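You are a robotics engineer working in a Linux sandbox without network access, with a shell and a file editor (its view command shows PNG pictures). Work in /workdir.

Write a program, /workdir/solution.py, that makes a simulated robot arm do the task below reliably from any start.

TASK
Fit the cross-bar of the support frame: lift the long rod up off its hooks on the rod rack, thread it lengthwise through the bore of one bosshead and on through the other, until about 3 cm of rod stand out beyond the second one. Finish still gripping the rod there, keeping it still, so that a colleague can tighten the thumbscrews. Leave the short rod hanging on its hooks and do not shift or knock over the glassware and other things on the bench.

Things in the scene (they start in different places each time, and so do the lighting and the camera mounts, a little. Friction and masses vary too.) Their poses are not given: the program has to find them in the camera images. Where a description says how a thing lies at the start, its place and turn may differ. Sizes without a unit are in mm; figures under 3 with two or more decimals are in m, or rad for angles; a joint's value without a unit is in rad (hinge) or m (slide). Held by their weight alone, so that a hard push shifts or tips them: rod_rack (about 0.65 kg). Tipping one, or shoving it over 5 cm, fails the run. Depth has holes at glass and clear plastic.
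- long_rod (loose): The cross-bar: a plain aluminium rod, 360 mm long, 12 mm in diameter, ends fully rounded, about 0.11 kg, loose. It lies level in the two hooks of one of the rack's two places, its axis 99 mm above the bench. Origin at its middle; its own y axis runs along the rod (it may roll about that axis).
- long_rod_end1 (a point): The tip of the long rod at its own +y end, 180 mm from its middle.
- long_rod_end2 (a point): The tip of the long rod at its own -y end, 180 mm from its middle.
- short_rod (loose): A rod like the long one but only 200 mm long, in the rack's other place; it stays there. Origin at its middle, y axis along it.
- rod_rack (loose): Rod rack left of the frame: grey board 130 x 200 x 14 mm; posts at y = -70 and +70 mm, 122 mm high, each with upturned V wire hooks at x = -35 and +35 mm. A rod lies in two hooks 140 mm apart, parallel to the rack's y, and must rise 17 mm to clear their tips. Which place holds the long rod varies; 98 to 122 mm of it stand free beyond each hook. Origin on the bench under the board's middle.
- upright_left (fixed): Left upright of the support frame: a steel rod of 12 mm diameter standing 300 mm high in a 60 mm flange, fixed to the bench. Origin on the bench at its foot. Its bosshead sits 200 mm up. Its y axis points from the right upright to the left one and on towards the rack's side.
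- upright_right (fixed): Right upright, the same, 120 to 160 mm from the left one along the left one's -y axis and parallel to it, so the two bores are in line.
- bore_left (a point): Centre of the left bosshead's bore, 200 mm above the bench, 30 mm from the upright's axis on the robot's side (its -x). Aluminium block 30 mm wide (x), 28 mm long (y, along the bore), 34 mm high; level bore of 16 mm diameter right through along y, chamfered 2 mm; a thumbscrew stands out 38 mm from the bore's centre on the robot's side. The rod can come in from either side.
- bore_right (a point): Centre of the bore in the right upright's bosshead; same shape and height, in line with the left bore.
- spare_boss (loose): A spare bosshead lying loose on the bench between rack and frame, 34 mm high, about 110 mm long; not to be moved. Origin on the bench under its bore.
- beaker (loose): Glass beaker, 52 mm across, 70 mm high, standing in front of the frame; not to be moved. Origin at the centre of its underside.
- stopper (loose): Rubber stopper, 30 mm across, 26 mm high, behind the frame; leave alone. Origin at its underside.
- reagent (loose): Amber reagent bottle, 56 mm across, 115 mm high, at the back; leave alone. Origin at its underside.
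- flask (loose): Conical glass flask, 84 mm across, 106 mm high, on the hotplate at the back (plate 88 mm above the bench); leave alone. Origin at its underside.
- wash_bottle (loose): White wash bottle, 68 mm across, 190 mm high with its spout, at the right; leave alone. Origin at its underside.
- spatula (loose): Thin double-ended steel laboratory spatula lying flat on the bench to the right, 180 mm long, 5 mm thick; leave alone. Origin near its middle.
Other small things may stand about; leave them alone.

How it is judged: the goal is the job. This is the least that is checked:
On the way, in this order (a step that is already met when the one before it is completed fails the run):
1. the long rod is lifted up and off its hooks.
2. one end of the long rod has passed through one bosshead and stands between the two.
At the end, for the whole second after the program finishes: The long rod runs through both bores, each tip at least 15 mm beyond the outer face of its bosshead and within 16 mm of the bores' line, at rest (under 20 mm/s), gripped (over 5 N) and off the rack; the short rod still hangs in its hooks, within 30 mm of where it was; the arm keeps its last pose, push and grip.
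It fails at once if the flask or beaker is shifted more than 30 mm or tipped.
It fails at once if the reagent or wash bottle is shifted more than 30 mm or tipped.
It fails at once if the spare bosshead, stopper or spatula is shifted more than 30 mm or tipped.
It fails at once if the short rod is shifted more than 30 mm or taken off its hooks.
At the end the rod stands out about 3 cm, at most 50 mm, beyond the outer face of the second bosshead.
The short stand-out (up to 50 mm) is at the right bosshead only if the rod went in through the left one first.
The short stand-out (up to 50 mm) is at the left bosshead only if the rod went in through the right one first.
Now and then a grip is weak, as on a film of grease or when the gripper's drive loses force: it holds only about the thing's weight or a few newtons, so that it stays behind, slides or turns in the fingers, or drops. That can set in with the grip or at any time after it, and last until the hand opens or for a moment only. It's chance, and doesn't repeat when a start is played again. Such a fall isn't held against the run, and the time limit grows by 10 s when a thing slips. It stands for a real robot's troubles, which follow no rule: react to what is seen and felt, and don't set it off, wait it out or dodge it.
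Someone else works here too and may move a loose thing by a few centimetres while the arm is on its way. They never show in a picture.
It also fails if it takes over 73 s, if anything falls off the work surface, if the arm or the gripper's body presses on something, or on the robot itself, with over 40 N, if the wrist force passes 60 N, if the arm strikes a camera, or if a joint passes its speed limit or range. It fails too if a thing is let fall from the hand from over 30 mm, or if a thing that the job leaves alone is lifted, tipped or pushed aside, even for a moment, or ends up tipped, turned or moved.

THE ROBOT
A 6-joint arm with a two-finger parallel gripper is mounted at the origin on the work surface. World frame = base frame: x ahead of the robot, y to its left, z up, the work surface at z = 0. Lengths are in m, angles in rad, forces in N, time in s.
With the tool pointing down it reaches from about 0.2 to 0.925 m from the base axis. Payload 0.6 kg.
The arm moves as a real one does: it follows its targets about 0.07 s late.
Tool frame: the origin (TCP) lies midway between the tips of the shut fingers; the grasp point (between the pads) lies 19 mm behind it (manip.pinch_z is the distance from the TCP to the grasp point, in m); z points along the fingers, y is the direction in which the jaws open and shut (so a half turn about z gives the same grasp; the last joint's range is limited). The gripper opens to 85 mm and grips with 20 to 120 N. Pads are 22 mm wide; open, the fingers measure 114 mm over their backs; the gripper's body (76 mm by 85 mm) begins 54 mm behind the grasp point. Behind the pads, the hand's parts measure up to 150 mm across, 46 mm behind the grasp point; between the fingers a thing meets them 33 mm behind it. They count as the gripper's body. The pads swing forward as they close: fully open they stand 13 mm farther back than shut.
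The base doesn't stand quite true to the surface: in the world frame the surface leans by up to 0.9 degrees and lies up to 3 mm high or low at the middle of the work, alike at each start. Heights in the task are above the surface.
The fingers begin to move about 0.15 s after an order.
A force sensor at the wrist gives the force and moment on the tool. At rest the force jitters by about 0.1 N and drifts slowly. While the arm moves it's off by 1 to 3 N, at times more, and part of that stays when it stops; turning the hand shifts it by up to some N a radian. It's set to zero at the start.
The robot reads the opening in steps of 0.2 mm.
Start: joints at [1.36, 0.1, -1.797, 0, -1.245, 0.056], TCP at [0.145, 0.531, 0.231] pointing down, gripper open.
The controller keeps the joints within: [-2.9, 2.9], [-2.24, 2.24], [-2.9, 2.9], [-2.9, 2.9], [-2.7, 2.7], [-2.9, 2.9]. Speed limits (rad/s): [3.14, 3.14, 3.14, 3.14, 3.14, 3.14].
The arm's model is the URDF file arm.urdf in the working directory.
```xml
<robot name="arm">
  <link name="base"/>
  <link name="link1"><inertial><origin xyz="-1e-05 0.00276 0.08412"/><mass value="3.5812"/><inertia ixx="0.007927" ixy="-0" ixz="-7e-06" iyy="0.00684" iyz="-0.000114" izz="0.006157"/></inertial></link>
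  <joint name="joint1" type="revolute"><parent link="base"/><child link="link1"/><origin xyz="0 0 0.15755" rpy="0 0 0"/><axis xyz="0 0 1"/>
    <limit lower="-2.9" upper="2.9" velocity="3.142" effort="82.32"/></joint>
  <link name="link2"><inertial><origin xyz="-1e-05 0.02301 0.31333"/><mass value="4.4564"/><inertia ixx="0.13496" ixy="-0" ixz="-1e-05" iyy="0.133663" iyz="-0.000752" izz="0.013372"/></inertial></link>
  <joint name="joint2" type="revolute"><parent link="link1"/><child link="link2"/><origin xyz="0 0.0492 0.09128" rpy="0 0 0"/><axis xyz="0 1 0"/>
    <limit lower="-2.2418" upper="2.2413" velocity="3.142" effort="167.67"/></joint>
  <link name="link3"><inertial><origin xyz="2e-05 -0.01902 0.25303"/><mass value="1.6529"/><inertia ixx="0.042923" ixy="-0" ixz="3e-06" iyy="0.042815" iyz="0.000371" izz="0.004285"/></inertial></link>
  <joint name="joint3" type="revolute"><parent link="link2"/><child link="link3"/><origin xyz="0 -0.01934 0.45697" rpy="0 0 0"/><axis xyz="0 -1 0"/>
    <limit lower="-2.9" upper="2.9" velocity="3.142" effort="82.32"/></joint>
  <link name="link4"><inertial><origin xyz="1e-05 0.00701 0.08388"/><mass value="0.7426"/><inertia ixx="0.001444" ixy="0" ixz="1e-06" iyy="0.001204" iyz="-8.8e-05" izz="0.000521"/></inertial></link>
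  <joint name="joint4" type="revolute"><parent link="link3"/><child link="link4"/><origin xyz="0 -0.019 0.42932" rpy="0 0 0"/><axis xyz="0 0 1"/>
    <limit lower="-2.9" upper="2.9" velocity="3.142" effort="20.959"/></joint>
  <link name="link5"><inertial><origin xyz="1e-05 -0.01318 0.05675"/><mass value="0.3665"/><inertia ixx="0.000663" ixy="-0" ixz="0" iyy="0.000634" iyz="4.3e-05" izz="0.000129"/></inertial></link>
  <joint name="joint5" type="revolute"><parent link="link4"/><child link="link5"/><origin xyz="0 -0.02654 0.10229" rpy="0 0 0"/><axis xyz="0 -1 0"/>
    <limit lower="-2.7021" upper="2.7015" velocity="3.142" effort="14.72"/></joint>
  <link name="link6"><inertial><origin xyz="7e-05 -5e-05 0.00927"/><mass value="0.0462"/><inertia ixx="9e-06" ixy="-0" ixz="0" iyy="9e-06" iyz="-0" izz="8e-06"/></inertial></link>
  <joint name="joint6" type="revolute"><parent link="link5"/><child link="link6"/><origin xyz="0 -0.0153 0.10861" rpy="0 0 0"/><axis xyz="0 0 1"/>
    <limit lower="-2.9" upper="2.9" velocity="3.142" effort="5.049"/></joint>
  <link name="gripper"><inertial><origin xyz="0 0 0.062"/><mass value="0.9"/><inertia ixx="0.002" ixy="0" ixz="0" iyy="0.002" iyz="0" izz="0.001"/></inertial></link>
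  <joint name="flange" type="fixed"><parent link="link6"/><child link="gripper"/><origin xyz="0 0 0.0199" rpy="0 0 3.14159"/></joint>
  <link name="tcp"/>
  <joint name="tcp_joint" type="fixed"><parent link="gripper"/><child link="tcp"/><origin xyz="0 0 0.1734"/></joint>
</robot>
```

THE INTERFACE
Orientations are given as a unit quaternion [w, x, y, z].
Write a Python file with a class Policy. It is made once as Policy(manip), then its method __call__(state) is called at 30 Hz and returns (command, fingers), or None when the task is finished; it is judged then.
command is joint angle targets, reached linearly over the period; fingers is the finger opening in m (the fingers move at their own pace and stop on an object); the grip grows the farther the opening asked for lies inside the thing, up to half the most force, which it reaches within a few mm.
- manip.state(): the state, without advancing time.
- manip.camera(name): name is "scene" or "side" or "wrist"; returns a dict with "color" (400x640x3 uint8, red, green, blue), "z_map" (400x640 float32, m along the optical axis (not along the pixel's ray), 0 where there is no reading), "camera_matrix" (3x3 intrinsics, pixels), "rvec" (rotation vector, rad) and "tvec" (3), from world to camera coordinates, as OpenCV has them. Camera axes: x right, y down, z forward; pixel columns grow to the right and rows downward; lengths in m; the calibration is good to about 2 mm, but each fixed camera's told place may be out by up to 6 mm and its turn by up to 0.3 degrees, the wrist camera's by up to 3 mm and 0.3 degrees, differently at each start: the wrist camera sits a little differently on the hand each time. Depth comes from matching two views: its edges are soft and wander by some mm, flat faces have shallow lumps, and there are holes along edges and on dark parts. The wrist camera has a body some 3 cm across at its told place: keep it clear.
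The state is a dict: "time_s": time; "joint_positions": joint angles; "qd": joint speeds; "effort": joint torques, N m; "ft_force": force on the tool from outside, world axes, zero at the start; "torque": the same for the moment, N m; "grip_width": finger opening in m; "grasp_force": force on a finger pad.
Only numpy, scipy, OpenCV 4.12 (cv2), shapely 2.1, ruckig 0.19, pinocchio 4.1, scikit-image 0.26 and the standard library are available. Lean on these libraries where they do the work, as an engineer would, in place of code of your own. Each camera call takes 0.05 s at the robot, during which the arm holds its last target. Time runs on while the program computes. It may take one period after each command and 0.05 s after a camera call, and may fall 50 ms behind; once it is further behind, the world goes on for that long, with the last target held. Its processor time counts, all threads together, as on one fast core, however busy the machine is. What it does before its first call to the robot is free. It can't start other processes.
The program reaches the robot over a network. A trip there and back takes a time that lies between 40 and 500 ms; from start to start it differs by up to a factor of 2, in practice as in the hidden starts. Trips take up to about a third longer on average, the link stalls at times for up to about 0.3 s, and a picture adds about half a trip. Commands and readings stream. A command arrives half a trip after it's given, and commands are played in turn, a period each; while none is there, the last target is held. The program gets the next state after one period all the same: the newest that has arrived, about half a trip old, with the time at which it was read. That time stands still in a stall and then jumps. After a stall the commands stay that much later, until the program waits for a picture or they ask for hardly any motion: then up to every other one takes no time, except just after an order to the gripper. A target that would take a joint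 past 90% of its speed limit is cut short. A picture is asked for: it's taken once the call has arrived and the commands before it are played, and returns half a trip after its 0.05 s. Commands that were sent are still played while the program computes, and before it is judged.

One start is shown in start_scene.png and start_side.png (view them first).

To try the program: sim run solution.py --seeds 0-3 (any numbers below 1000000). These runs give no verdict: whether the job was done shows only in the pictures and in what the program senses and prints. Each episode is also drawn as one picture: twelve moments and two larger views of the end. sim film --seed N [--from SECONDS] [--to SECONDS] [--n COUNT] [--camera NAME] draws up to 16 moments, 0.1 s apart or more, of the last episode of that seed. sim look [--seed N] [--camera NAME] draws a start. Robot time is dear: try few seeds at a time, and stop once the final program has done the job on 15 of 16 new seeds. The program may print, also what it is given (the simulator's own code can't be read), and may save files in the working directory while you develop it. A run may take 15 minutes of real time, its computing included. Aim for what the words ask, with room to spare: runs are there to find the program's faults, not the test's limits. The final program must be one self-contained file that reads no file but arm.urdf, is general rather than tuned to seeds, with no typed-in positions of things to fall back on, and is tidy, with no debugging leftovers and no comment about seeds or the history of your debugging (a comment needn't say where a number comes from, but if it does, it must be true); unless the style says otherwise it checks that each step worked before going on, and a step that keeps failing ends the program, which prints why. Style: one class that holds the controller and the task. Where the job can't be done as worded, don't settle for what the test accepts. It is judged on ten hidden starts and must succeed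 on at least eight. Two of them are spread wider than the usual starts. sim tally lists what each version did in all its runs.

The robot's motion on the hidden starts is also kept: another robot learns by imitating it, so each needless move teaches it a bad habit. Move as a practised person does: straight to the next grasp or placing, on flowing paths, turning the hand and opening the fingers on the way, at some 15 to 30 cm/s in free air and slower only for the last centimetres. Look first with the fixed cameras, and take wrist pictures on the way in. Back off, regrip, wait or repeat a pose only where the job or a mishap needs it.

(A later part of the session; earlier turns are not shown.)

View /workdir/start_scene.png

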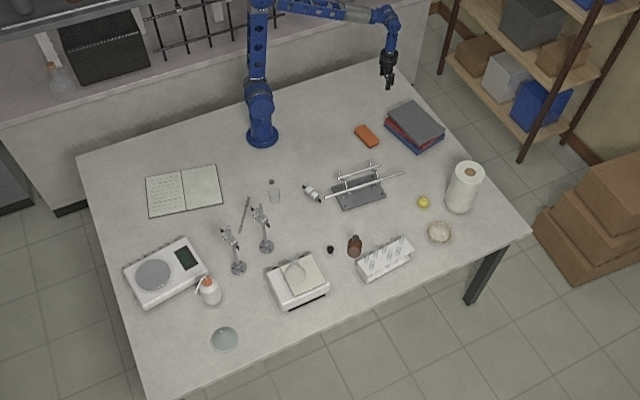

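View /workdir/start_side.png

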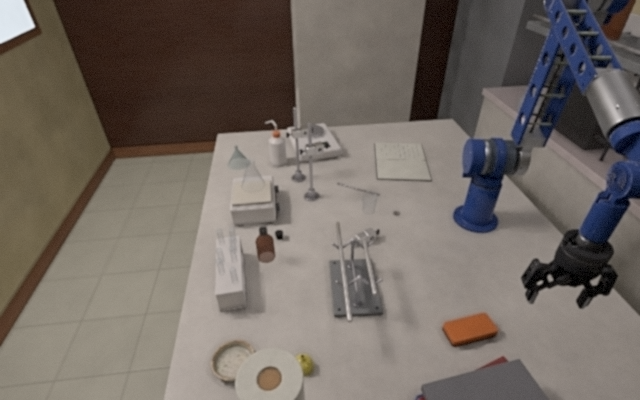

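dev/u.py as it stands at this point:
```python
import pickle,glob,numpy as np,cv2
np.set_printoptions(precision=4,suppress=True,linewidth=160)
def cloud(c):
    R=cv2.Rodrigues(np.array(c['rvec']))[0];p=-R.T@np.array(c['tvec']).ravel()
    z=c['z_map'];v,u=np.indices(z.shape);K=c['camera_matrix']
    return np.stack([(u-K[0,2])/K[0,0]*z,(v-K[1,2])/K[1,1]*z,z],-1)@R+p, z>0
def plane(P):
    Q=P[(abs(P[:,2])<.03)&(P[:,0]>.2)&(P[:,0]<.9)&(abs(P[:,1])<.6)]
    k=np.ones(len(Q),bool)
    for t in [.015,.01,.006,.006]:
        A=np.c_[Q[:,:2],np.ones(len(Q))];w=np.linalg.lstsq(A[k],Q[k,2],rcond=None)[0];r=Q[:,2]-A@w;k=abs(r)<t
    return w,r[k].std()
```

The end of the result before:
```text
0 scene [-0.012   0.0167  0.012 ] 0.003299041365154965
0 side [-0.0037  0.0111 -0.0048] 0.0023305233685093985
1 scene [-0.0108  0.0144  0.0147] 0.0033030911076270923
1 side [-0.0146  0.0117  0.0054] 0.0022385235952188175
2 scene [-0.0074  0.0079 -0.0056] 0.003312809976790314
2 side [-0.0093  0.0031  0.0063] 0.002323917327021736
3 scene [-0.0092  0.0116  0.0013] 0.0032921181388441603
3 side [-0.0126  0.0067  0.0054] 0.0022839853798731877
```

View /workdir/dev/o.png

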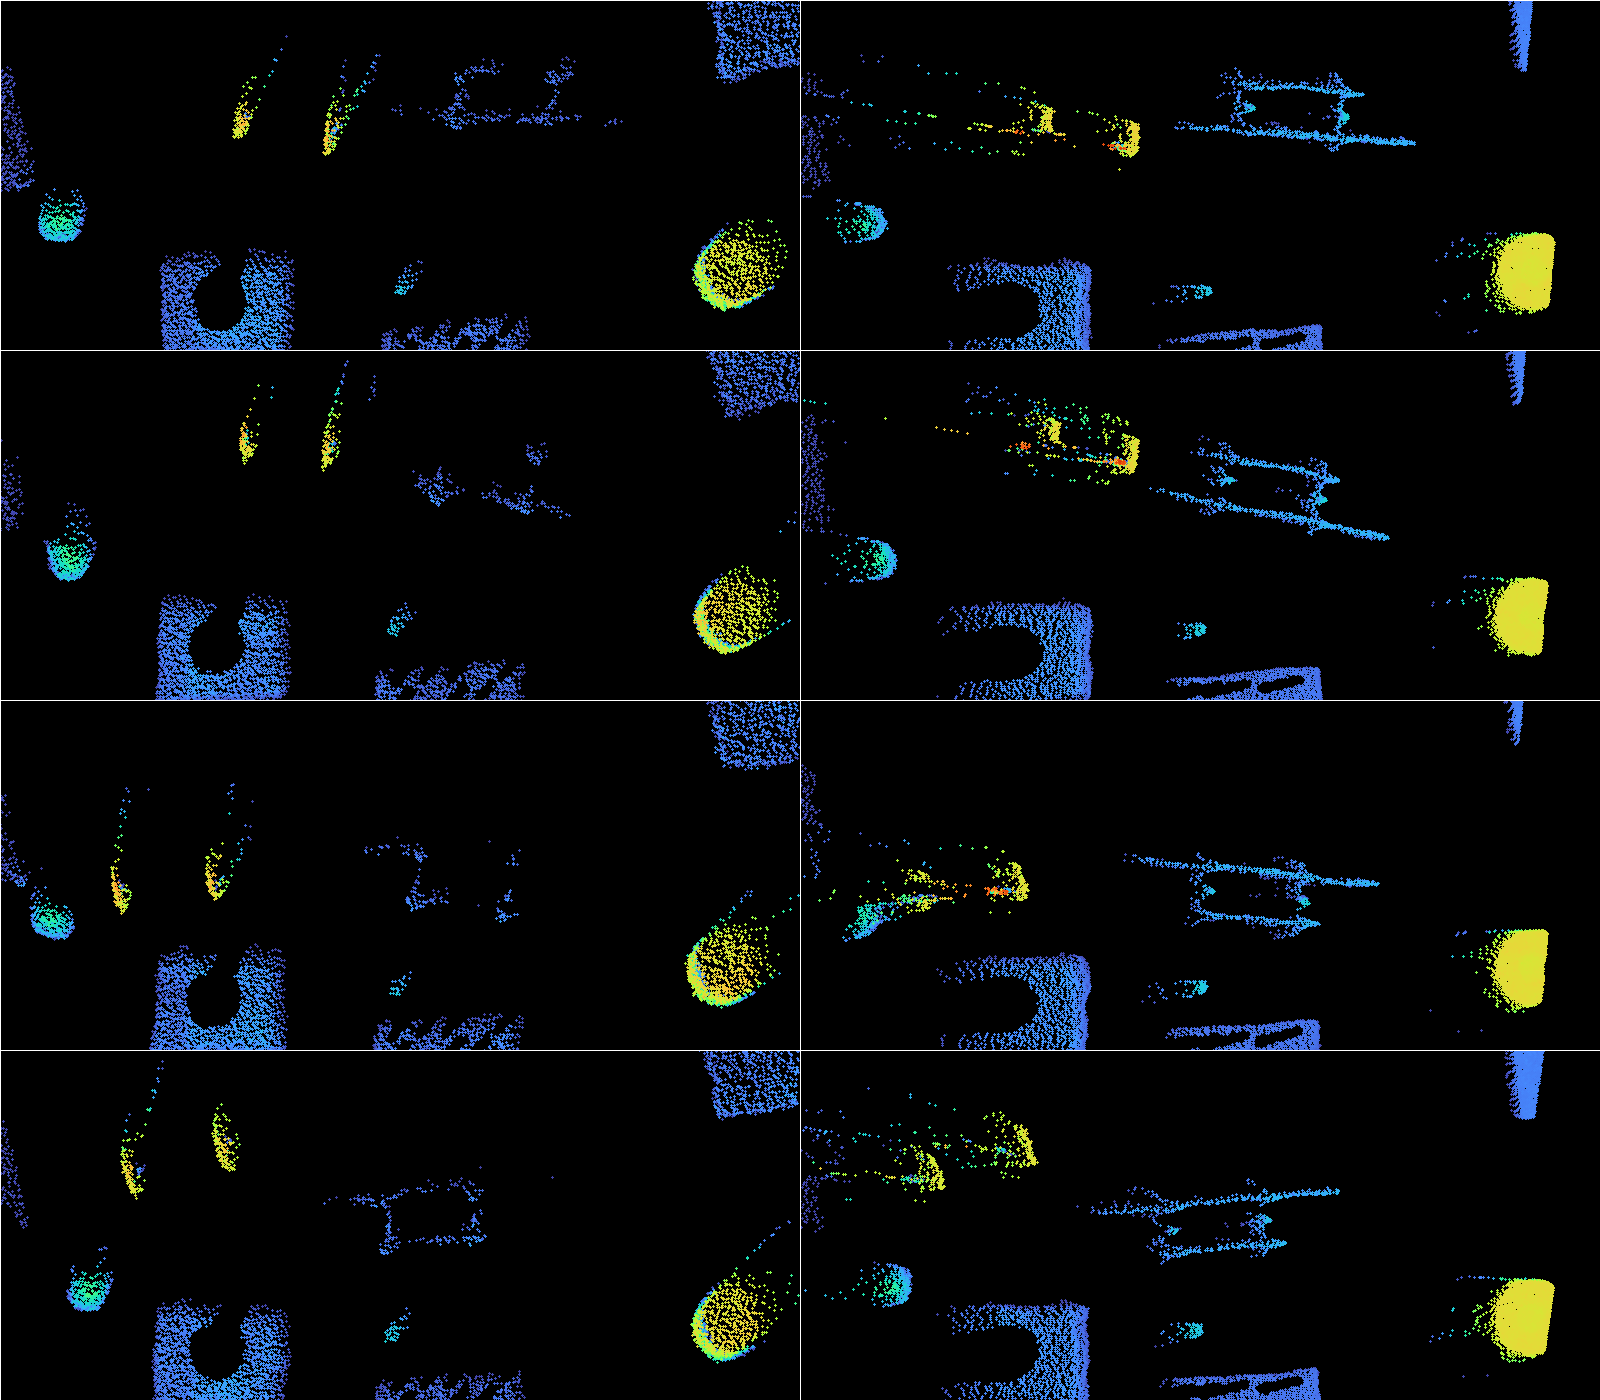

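```bash
cd /workdir; cat > dev/base.py <<'E'
import numpy as np, cv2, pinocchio as pin, pickle, time
from scipy import ndimage
from scipy.spatial import cKDTree
from scipy.spatial.transform import Rotation as Rot
np.set_printoptions(precision=4,suppress=True,linewidth=160)
DT=1/30
def unit(v): return v/np.linalg.norm(v)
def cloud(c):
    R=cv2.Rodrigues(np.array(c['rvec']))[0];p=-R.T@np.array(c['tvec']).ravel()
    z=c['z_map'];v,u=np.nonzero(z>0);K=c['camera_matrix'];z=z[v,u]
    return np.stack([(u-K[0,2])/K[0,0]*z,(v-K[1,2])/K[1,1]*z,z],-1)@R+p
def plane(P):
    Q=P[(abs(P[:,2])<.035)&(P[:,0]>.2)&(P[:,0]<.9)&(abs(P[:,1])<.6)][::5]
    k=np.ones(len(Q),bool)
    for t in [.015,.01,.006,.006]:
        A=np.c_[Q[:,:2],np.ones(len(Q))];w=np.linalg.lstsq(A[k],Q[k,2],rcond=None)[0];r=Q[:,2]-A@w;k=abs(r)<t
    return w
def lev(c):
    P=cloud(c);w=plane(P);P[:,2]-=P[:,:2]@w[:2]+w[2]
    return P[(P[:,0]>.25)&(P[:,0]<.85)&(abs(P[:,1])<.65)],w
def coarse(sc,sd):
    P,w1=lev(sc);Q=P[(P[:,2]>.17)&(P[:,2]<.25)][:,:2]
    t=cKDTree(Q);n=t.query_ball_point(Q,.025,return_length=True);cs=[]
    while n.max()>8:
        c=Q[n.argmax()]
        for _ in range(3): c=Q[t.query_ball_point(c,.035)].mean(0)
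        cs.append(c);n[np.linalg.norm(Q-c,axis=1)<.07]=0
    best=min(((abs(np.linalg.norm(a-b)-.14)+.1*abs(a[0]-b[0]),i,j) for i,a in enumerate(cs) for j,b in enumerate(cs) if a[1]>b[1] and a[1]<.25))
    L,R=cs[best[1]],cs[best[2]]
    P,w2=lev(sd);Q=P[(abs(P[:,2]-.095)<.02)&(P[:,1]>L[1])][:,:2];b=None
    for a in np.radians(np.arange(-35,35,.5)):
        d=np.array([np.sin(a),np.cos(a)]);m=np.array([d[1],-d[0]])
        i=((Q@m+.5)/.004).astype(int);j=((Q@d+.5)/.01).astype(int);G=np.zeros((400,160));G[i,j]=1
        on=ndimage.maximum_filter1d(G,3,0);off=np.roll(on,6,0)+np.roll(on,-6,0)
        S=ndimage.uniform_filter1d(on+.1*G-.5*off,36,1)
        k=np.unravel_index(S.argmax(),S.shape)
        if b is None or S[k]>b[0]: b=(S[k],m*((k[0]+.5)*.004-.5)+d*(k[1]*.01-.5),d)
    return L,R,b[1],b[2],(w1+w2)/2,b[0]
class Base:
    def __init__(s,m):
        s.m=m;s.model=pin.buildModelFromUrdf('arm.urdf');s.data=s.model.createData();s.fid=s.model.getFrameId('tcp')
        s.st=m.state();s.q=s.st['joint_positions'].copy();s.f=.085;s.g=s.task();s.log=[];s.pics={};s.tag=''
    def fk(s,q):
        pin.framesForwardKinematics(s.model,s.data,q);T=s.data.oMf[s.fid];return T.translation+T.rotation[:,2]*-.0187,T.rotation.copy()
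    def ik(s,p,R,q):
        q=q.copy();p=p+R[:,2]*.0187
        for _ in range(30):
            J=pin.computeFrameJacobian(s.model,s.data,q,s.fid,pin.LOCAL_WORLD_ALIGNED);pin.framesForwardKinematics(s.model,s.data,q);T=s.data.oMf[s.fid]
            e=np.r_[p-T.translation,pin.log3(R@T.rotation.T)]
            if abs(e).max()<1e-6:break
            q+=np.linalg.solve(J.T@J+1e-6*np.eye(6),J.T@e)
        return q
    def move(s,p,R,v=.2):
        p0,R0=s.fk(s.q);w=pin.log3(R@R0.T);T=max(np.linalg.norm(p-p0)/v*1.3,np.linalg.norm(w)/.8,.5);n=int(T/DT)
        for i in range(1,n+1):
            u=i/n;u=u**3*(10-15*u+6*u*u);s.q=s.ik(p0+u*(p-p0),pin.exp3(w*u)@R0,s.q);yield
    def wait(s,t):
        for _ in range(int(t/DT)):yield
    def snap(s,k,cam='wrist'):
        c=s.m.camera(cam);c['st']=s.m.state();c['qc']=s.q.copy();s.pics[k]=c;return c
    def __call__(s,st):
        s.st=st;s.log.append(dict(st,qc=s.q.copy(),tag=s.tag))
        try: next(s.g)
        except StopIteration:
            pickle.dump((s.pics,s.log),open(f'/workdir/dev/ex_{s.id}.pkl','wb'));return None
        return s.q.copy(),s.f
E
cat > dev/t.py <<'E'
from base import *
import glob
for f in sorted(glob.glob('dev/cap_*.pkl')):
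    d=pickle.load(open(f,'rb'));t=time.time();print(coarse(d['scene'],d['side']),time.time()-t)
class M:
    def state(s):return d['st']
class B(Base):
    def task(s):yield
b=B(M());p,R=b.fk(b.q);c=d['wrist'];Rc=cv2.Rodrigues(c['rvec'])[0];pc=-Rc.T@c['tvec']
print(p,R,R.T@(pc-p),R.T@Rc.T,sep='\n')
E
python dev/t.py
```

```text
(array([ 0.5064, -0.0055]), array([ 0.4856, -0.1374]), array([0.5062, 0.2496]), array([0.061 , 0.9981]), array([-0.0082,  0.0142,  0.0038]), np.float64(1.022222222222223)) 0.10978102684020996
(array([ 0.4516, -0.0078]), array([ 0.4429, -0.1311]), array([0.5498, 0.2045]), array([0.1994, 0.9799]), array([-0.0131,  0.0132,  0.0103]), np.float64(1.0305555555555561)) 0.10315704345703125
(array([ 0.5765, -0.1801]), array([ 0.5924, -0.3212]), array([0.5562, 0.1829]), array([0.1045, 0.9945]), array([-0.0083,  0.0055,  0.0003]), np.float64(0.9888888888888895)) 0.10956406593322754
(array([ 0.4519, -0.1642]), array([ 0.4918, -0.3041]), array([0.5248, 0.1155]), array([-0.1045,  0.9945]), array([-0.0106,  0.0094,  0.0032]), np.float64(0.9944444444444448)) 0.11795210838317871
[0.145  0.5305 0.25  ]
[[ 0.2637  0.9646 -0.0001]
 [ 0.9646 -0.2637 -0.0001]
 [-0.0001 -0.0001 -1.    ]]
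[ 0.0783  0.0104 -0.1234]
[[ 0.0001 -0.9514 -0.308 ]
 [ 1.      0.0002 -0.0003]
 [ 0.0003 -0.308   0.9514]]
```

```bash
cd /workdir; cat > dev/ex1.py <<'E'
import sys; sys.path.insert(0,'/workdir/dev')
from base import *
def hand(d,th=0):
    x=np.r_[unit(d[:2]),0];z=np.array([0,0,-1.]);R=np.c_[x,np.cross(z,x),z]
    return R@pin.exp3(np.array([0,-th,0]))
class Policy(Base):
    def task(s):
        L,Rr,c,d,w,sc=coarse(s.snap('scene','scene'),s.snap('side','side'));s.id='a%d'%(L[0]*1e4);print(s.id,L,Rr,c,d)
        s.pics['coarse']=(L,Rr,c,d,w)
        g=c+d*.112;mid=(L+Rr)/2
        yield from s.move(np.r_[g,.27],hand(g-mid,.65));yield from s.wait(.3);s.snap('A')
        yield from s.move(np.r_[c-.03*d,.33],hand(c-mid,.45));yield from s.wait(.3);s.snap('B')
        yield from s.move(np.r_[L+.08*unit(L-Rr),.36],hand(L-Rr,.3));yield from s.wait(.3);s.snap('C')
        yield from s.move(np.r_[mid,.37],hand(L-Rr,0));yield from s.wait(.3);s.snap('D')
        yield from s.move(np.r_[g,.3],hand(d,0))
        s.f=.04
        yield from s.move(np.r_[g,.18],hand(d,0));yield from s.wait(.3);c_=s.snap('E')
        P=cloud(c_);P[:,2]-=P[:,:2]@w[:2]+w[2];m=np.array([d[1],-d[0]])
        Q=P[(abs(P[:,2]-.1)<.02)&(abs((P[:,:2]-c)@m)<.02)&((P[:,:2]-c)@d>.1)]
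        e=np.percentile((Q[:,:2]-c)@d,99.5);l=np.median((Q[:,:2]-c)@m);h=np.percentile(Q[:,2],80)-.006;print(e,l,h)
        g=c+d*(e-.068)+m*l;z=h+g@w[:2]+w[2]
        yield from s.move(np.r_[g,z],hand(d,0),.1);yield from s.wait(.3);s.snap('F')
        s.f=0;s.tag='close';yield from s.wait(1.2);s.snap('G');s.tag='lift'
        yield from s.move(np.r_[g,z+.1],hand(d,0),.15);yield from s.wait(.5);s.snap('H');s.snap('Hs','scene');s.snap('Hd','side');s.tag='carry'
        a=unit(L-Rr);b=L-np.array([a[1],-a[0]])*.03
        yield from s.move(np.r_[b+a*.35,z+.1],hand(a,0),.15);yield from s.wait(.5);s.snap('I');s.snap('Is','scene');s.snap('Id','side');s.tag='slow'
        yield from s.move(np.r_[b+a*.42,z+.1],hand(a,0),.04);yield from s.wait(.5)
        yield from s.move(np.r_[b+a*.35,z+.1],hand(a,0),.04);yield from s.wait(.5);s.snap('J')
E
sim run dev/ex1.py --seeds 0-3; ls pics dev
```

```text
seed 0: ran (26.7 s, 0.11 s of it while the program computed)
  peaks (forces smoothed over 0.04 s; joint_speed as a share of its limit): {'wrist_N': 2.02, 'joint_speed': 0.32}
  printed:
    a4516 [ 0.4516 -0.0078] [ 0.4429 -0.1311] [0.5498 0.2045] [0.1994 0.9799]
    0.1811518095765471 -0.0021128012863956946 0.09411248043196428
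seed 1: ran (28.75 s, 0.11 s of it while the program computed)
  peaks (forces smoothed over 0.04 s; joint_speed as a share of its limit): {'wrist_N': 2.3, 'joint_speed': 0.34}
  printed:
    a4518 [ 0.4519 -0.1642] [ 0.4918 -0.3041] [0.5248 0.1155] [-0.1045  0.9945]
    0.2006234176279696 0.0051441783803751005 0.10097696871636457
seed 2: ran (26.38 s, 0.19 s of it while the program computed)
  peaks (forces smoothed over 0.04 s; joint_speed as a share of its limit): {'wrist_N': 2.55, 'joint_speed': 0.28}
  printed:
    a5063 [ 0.5064 -0.0055] [ 0.4856 -0.1374] [0.5062 0.2496] [0.061  0.9981]
    0.17048250807732207 -0.00776480946529544 0.09626003150120227
seed 3: ran (29.17 s, 0.1 s of it while the program computed)
  peaks (forces smoothed over 0.04 s; joint_speed as a share of its limit): {'wrist_N': 2.17, 'joint_speed': 0.25}
  printed:
    a5765 [ 0.5765 -0.1801] [ 0.5924 -0.3212] [0.5562 0.1829] [0.1045 0.9945]
    0.19073514249906015 0.0002939167483969492 0.10393308613370783
seed 0 drawn, picture: /workdir/pics/film_8_0.png
seed 1 drawn, picture: /workdir/pics/film_8_1.png
seed 2 drawn, picture: /workdir/pics/film_8_2.png
seed 3 drawn, picture: /workdir/pics/film_8_3.png
4 run
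dev:
base.py
cap.py
cap_1799222173.45.pkl
cap_1799222173.47.pkl
cap_1799222173.51.pkl
cap_1799222173.60.pkl
ex1.py
ex_a4516.pkl
ex_a4518.pkl
ex_a5063.pkl
ex_a5765.pkl
o.png
o0.png
o1.png
o2.png
o3.png
t.py
u.py
v.py
v2.py

pics:
film_8_0.png
film_8_1.png
film_8_2.png
film_8_3.png
```

```bash
cd /workdir; cat > dev/v3.py <<'E'
from u import *
import sys
pics,log=pickle.load(open(sys.argv[1],'rb'));rows=[]
for n in sys.argv[2].split(','):
    c=pics[n];P,ok=cloud(c)
    h=cv2.applyColorMap(np.clip((P[...,2]+.02)/.34*255,0,255).astype('u1'),cv2.COLORMAP_TURBO);h[~ok]=0
    rows.append(np.hstack([c['color'][...,::-1],h]))
cv2.imwrite(sys.argv[3],np.vstack(rows))
E
python dev/v3.py dev/ex_a4518.pkl A,B,C,D dev/o0.png;python dev/v3.py dev/ex_a4518.pkl E,F,G,I dev/o1.png
```

View /workdir/dev/o0.png

View /workdir/dev/o1.png

View /workdir/pics/film_8_1.png

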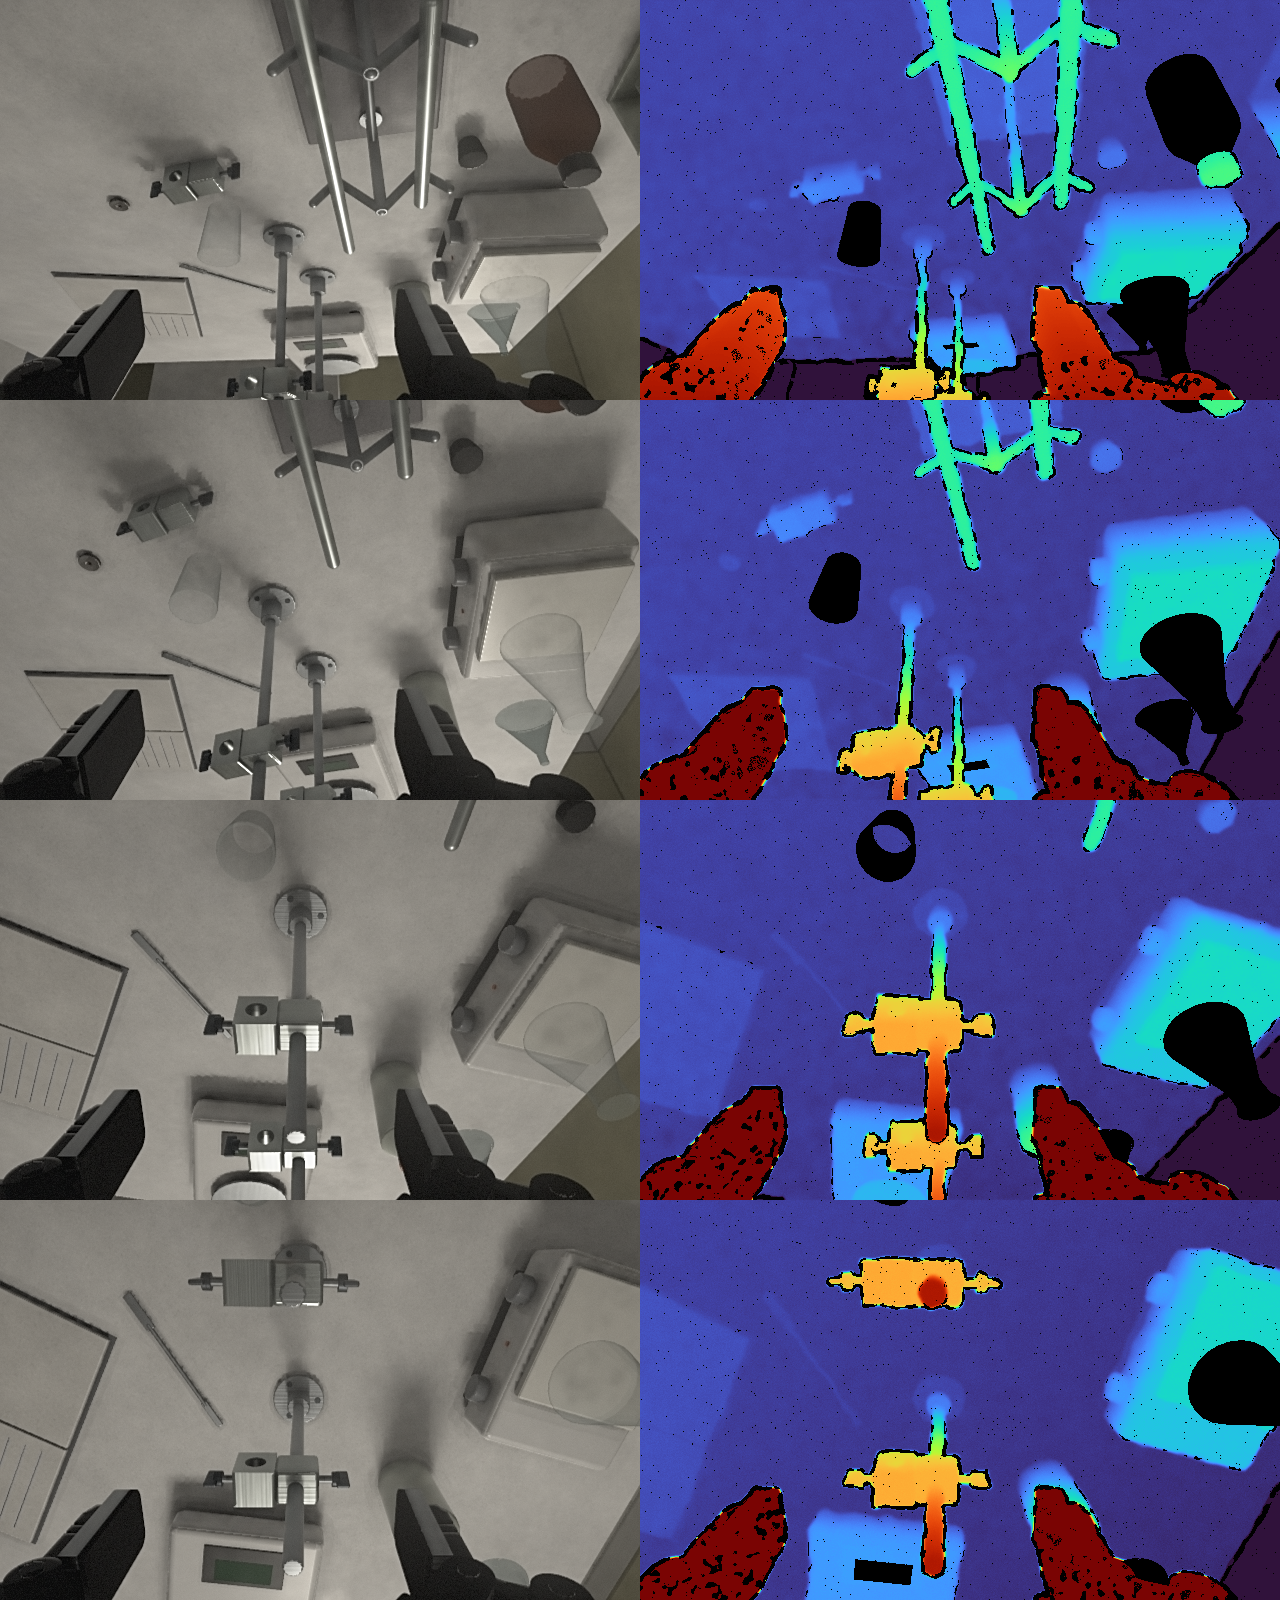

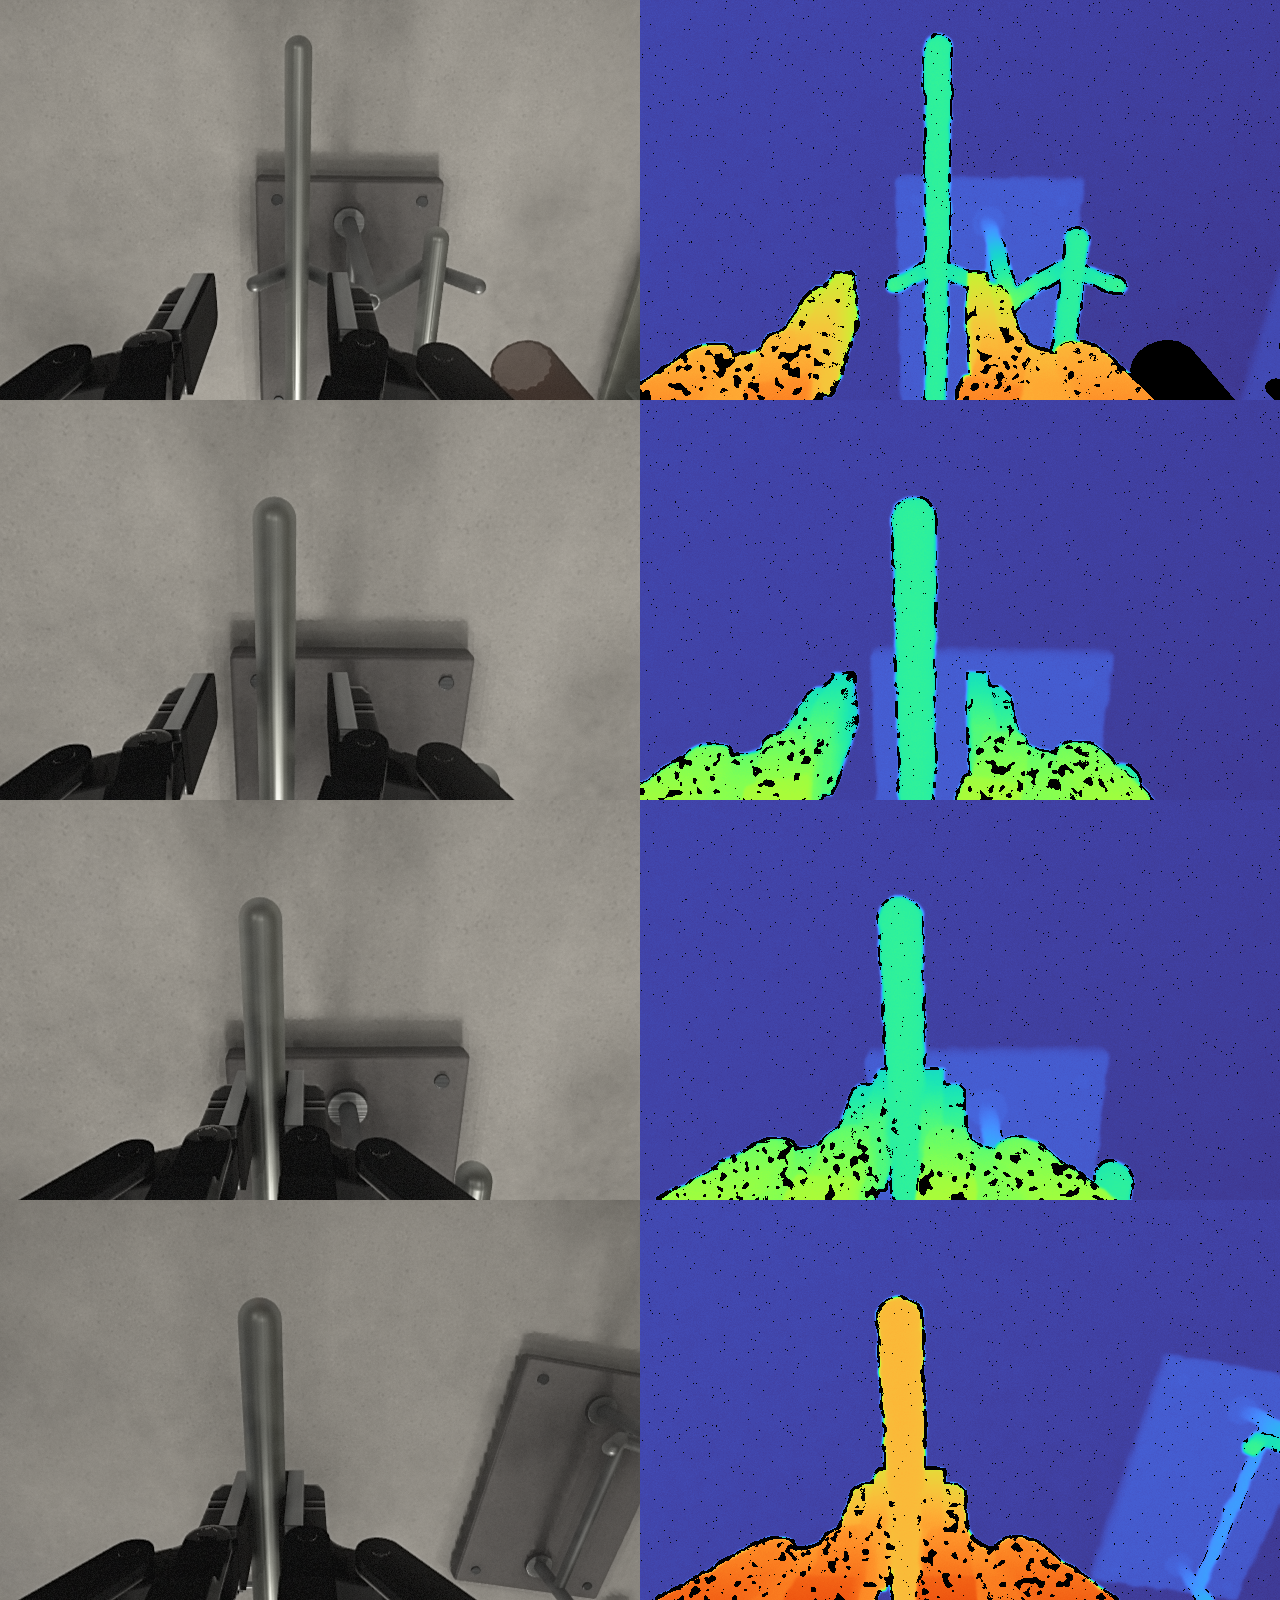

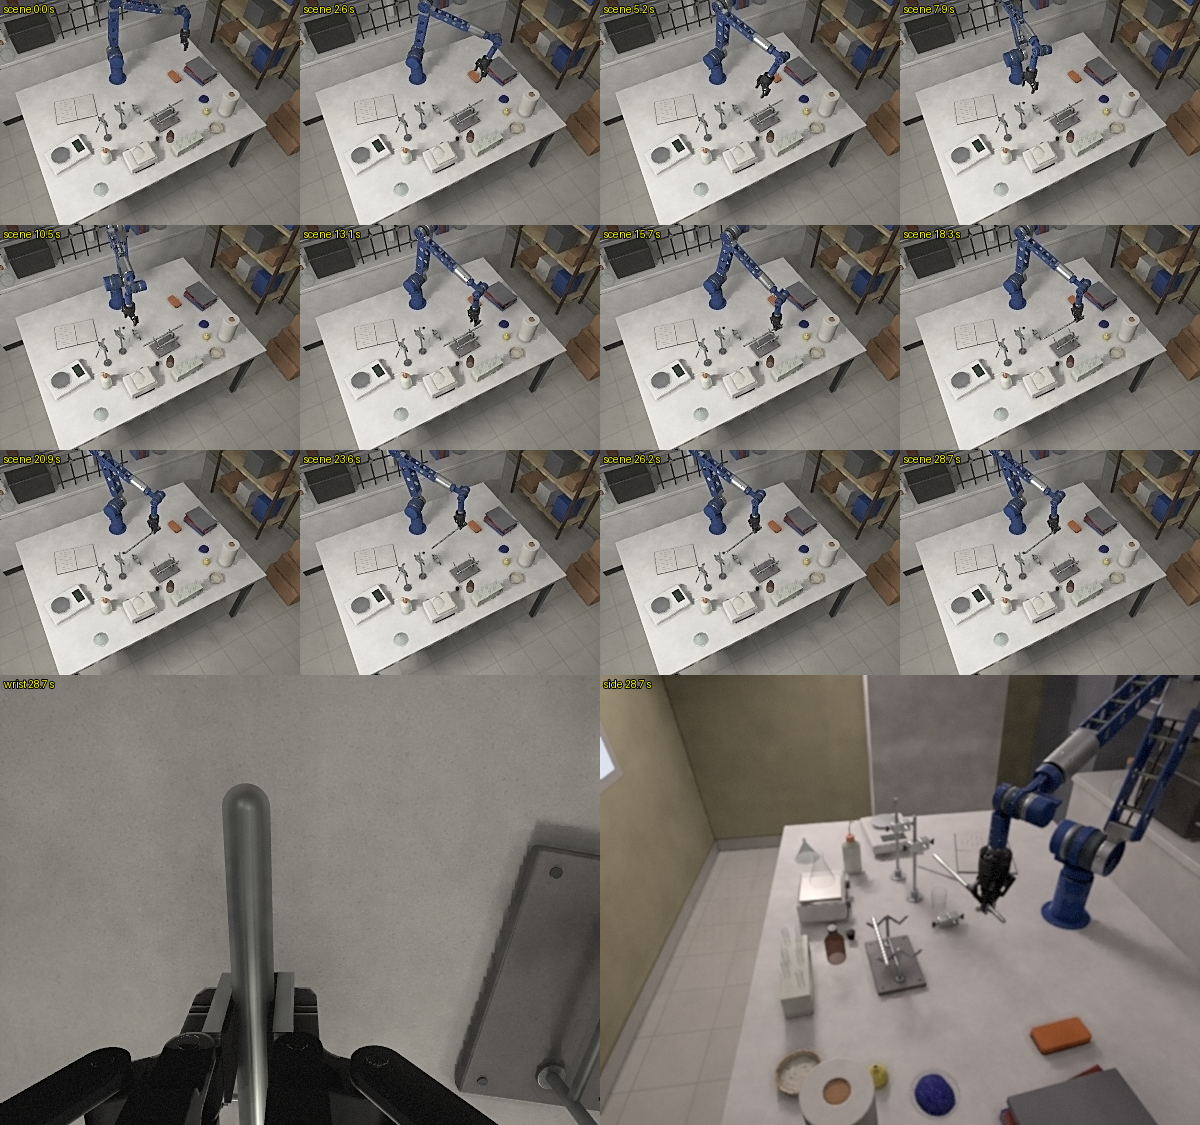

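```bash
cd /workdir; python -c "import matplotlib; print(matplotlib.__version__)"; cat > dev/plot.py <<'E'
import numpy as np,cv2
def plot(panels,path,W=1400,H=200):
    ims=[];cols=[(0,0,255),(0,150,0),(255,0,0),(0,0,0),(200,0,200),(0,160,200)]
    for name,t,Y in panels:
        Y=np.asarray(Y,float).reshape(len(t),-1);t=np.asarray(t);im=np.full((H,W,3),255,'u1');lo,hi=np.nanmin(Y),np.nanmax(Y)+1e-9
        X=lambda x:(60+(x-t[0])/(t[-1]-t[0])*(W-70));Z=lambda y:(H-18-(y-lo)/(hi-lo)*(H-30))
        for y in np.linspace(lo,hi,5):cv2.line(im,(60,int(Z(y))),(W,int(Z(y))),(225,)*3);cv2.putText(im,'%.3g'%y,(0,int(Z(y))+4),0,.4,(0,0,0))
        for x in np.arange(np.ceil(t[0]),t[-1]):cv2.line(im,(int(X(x)),0),(int(X(x)),H),(225,)*3);cv2.putText(im,'%d'%x,(int(X(x)),H-3),0,.4,(0,0,0))
        for k in range(Y.shape[1]):cv2.polylines(im,[np.c_[X(t),Z(Y[:,k])].astype('i4')],False,cols[k],1,cv2.LINE_AA)
        cv2.putText(im,name,(70,14),0,.5,(0,0,0));ims.append(im)
    cv2.imwrite(path,np.vstack(ims))
E
cat > dev/v4.py <<'E'
from base import *
from plot import plot
import glob
class M:
    def state(s):return log[0]
class B(Base):
    def task(s):yield
ps=[]
for f in sorted(glob.glob('dev/ex_a*.pkl'))[:3]:
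    pics,log=pickle.load(open(f,'rb'));b=B(M())
    t=[l['time_s'] for l in log];g=lambda k:np.array([l[k] for l in log])
    ps+=[('F',t,g('ft_force')),('T',t,g('torque'))]
    for k in 'ADFHIJ':
        c=pics[k];p,R=b.fk(c['st']['joint_positions']);p2,R2=b.fk(c['qc']);Rc=cv2.Rodrigues(c['rvec'])[0];pc=-Rc.T@c['tvec']
        print(k,(p-p2)*1e3,pin.log3(R@R2.T)*1e3,R.T@(pc-p)*1e3,c['st']['grip_width'],c['st']['grasp_force'],c['st']['time_s'])
ps+=[('w',t,g('grip_width')),('gf',t,g('grasp_force'))]
plot(ps,'dev/o.png',H=180)
E
python dev/v4.py
```

View /workdir/dev/o.png

```text
A [-0.1375  0.142   0.1347] [ 0.1512 -0.0573  0.3125] [  78.3067   10.2973 -123.3867] 0.085064 0.0 4.1083
D [-0.0244  0.4371 -0.0557] [-0.0238 -0.0343  1.0553] [  78.1436   10.4132 -123.3552] 0.085064 0.0 8.4583
F [-0.076  -0.0086 -0.2655] [-0.1461  0.4257 -0.0518] [  78.2862   10.4002 -123.3735] 0.039928000000000005 0.0 13.9333
H [-0.0089  0.078   0.0178] [ 0.0071 -0.0713  0.1337] [  78.2857   10.4057 -123.3869] 0.00992 58.37250351905823 16.9083
I [ 0.0937 -0.0348 -0.1561] [-0.1397  0.1064 -0.1091] [  78.2959   10.4138 -123.3932] 0.00992 58.39500904083252 19.1583
J [0.0027 0.0154 0.0178] [ 0.1293  0.026  -0.0771] [  78.2837   10.3972 -123.3646] 0.00992 58.39466214179993 25.35
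A [-0.0951  0.1021  0.0811] [ 0.1049 -0.0304  0.2783] [  78.333    10.3424 -123.4104] 0.085064 0.0 4.175
D [0.1908 0.5195 0.3981] [-0.379  -0.7733  1.1619] [  78.1592   10.3772 -123.3912] 0.085064 0.0 9.1
F [-0.0913  0.003  -0.2418] [-0.2435  0.3873  0.0945] [  78.2835   10.3955 -123.3665] 0.039928000000000005 0.0 15.0333
H [-0.0136  0.0808  0.0075] [ 0.0898 -0.0046  0.0163] [  78.2869   10.4089 -123.384 ] 0.00992 58.4327495098114 18.0833
I [0.0814 0.0366 0.0794] [ 0.1642 -0.1228 -0.0886] [  78.2822   10.4001 -123.3689] 0.00992 58.43488276004791 21.1083
J [-0.0006  0.0119 -0.0027] [-0.0641 -0.0194  0.1488] [  78.2825   10.3987 -123.3714] 0.00992 58.4343945980072 27.3917
A [-0.1542  0.1479  0.1294] [ 0.1679 -0.0314  0.37  ] [  78.2845   10.3014 -123.4102] 0.085064 0.0 3.7083
D [ 0.0303  0.559  -0.0084] [-0.0431 -0.1101  1.2183] [  78.1105   10.4018 -123.2891] 0.085064 0.0 8.175
F [ 0.0543  0.0127 -0.0512] [-0.0634  0.0321 -0.0115] [  78.2768   10.395  -123.3701] 0.039928000000000005 0.0 13.85
H [ 0.012  -0.0003 -0.0034] [ 0.0227  0.0012 -0.0014] [  78.2913   10.4048 -123.4025] 0.00992 58.37604761123657 16.9917
I [ 0.1963 -0.0673  0.0809] [-0.1588 -0.2257 -0.1377] [  78.2326   10.5491 -123.3534] 0.00992 58.357897996902466 18.6333
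J [ 0.0193  0.036  -0.0069] [-0.0488 -0.059   0.1155] [  78.2774   10.3968 -123.3718] 0.00992 58.35775673389435 24.95
Traceback (most recent call last):
  File "<string>", line 1, in <module>
    import matplotlib; print(matplotlib.__version__)
    ^^^^^^^^^^^^^^^^^
ModuleNotFoundError: No module named 'matplotlib'
```

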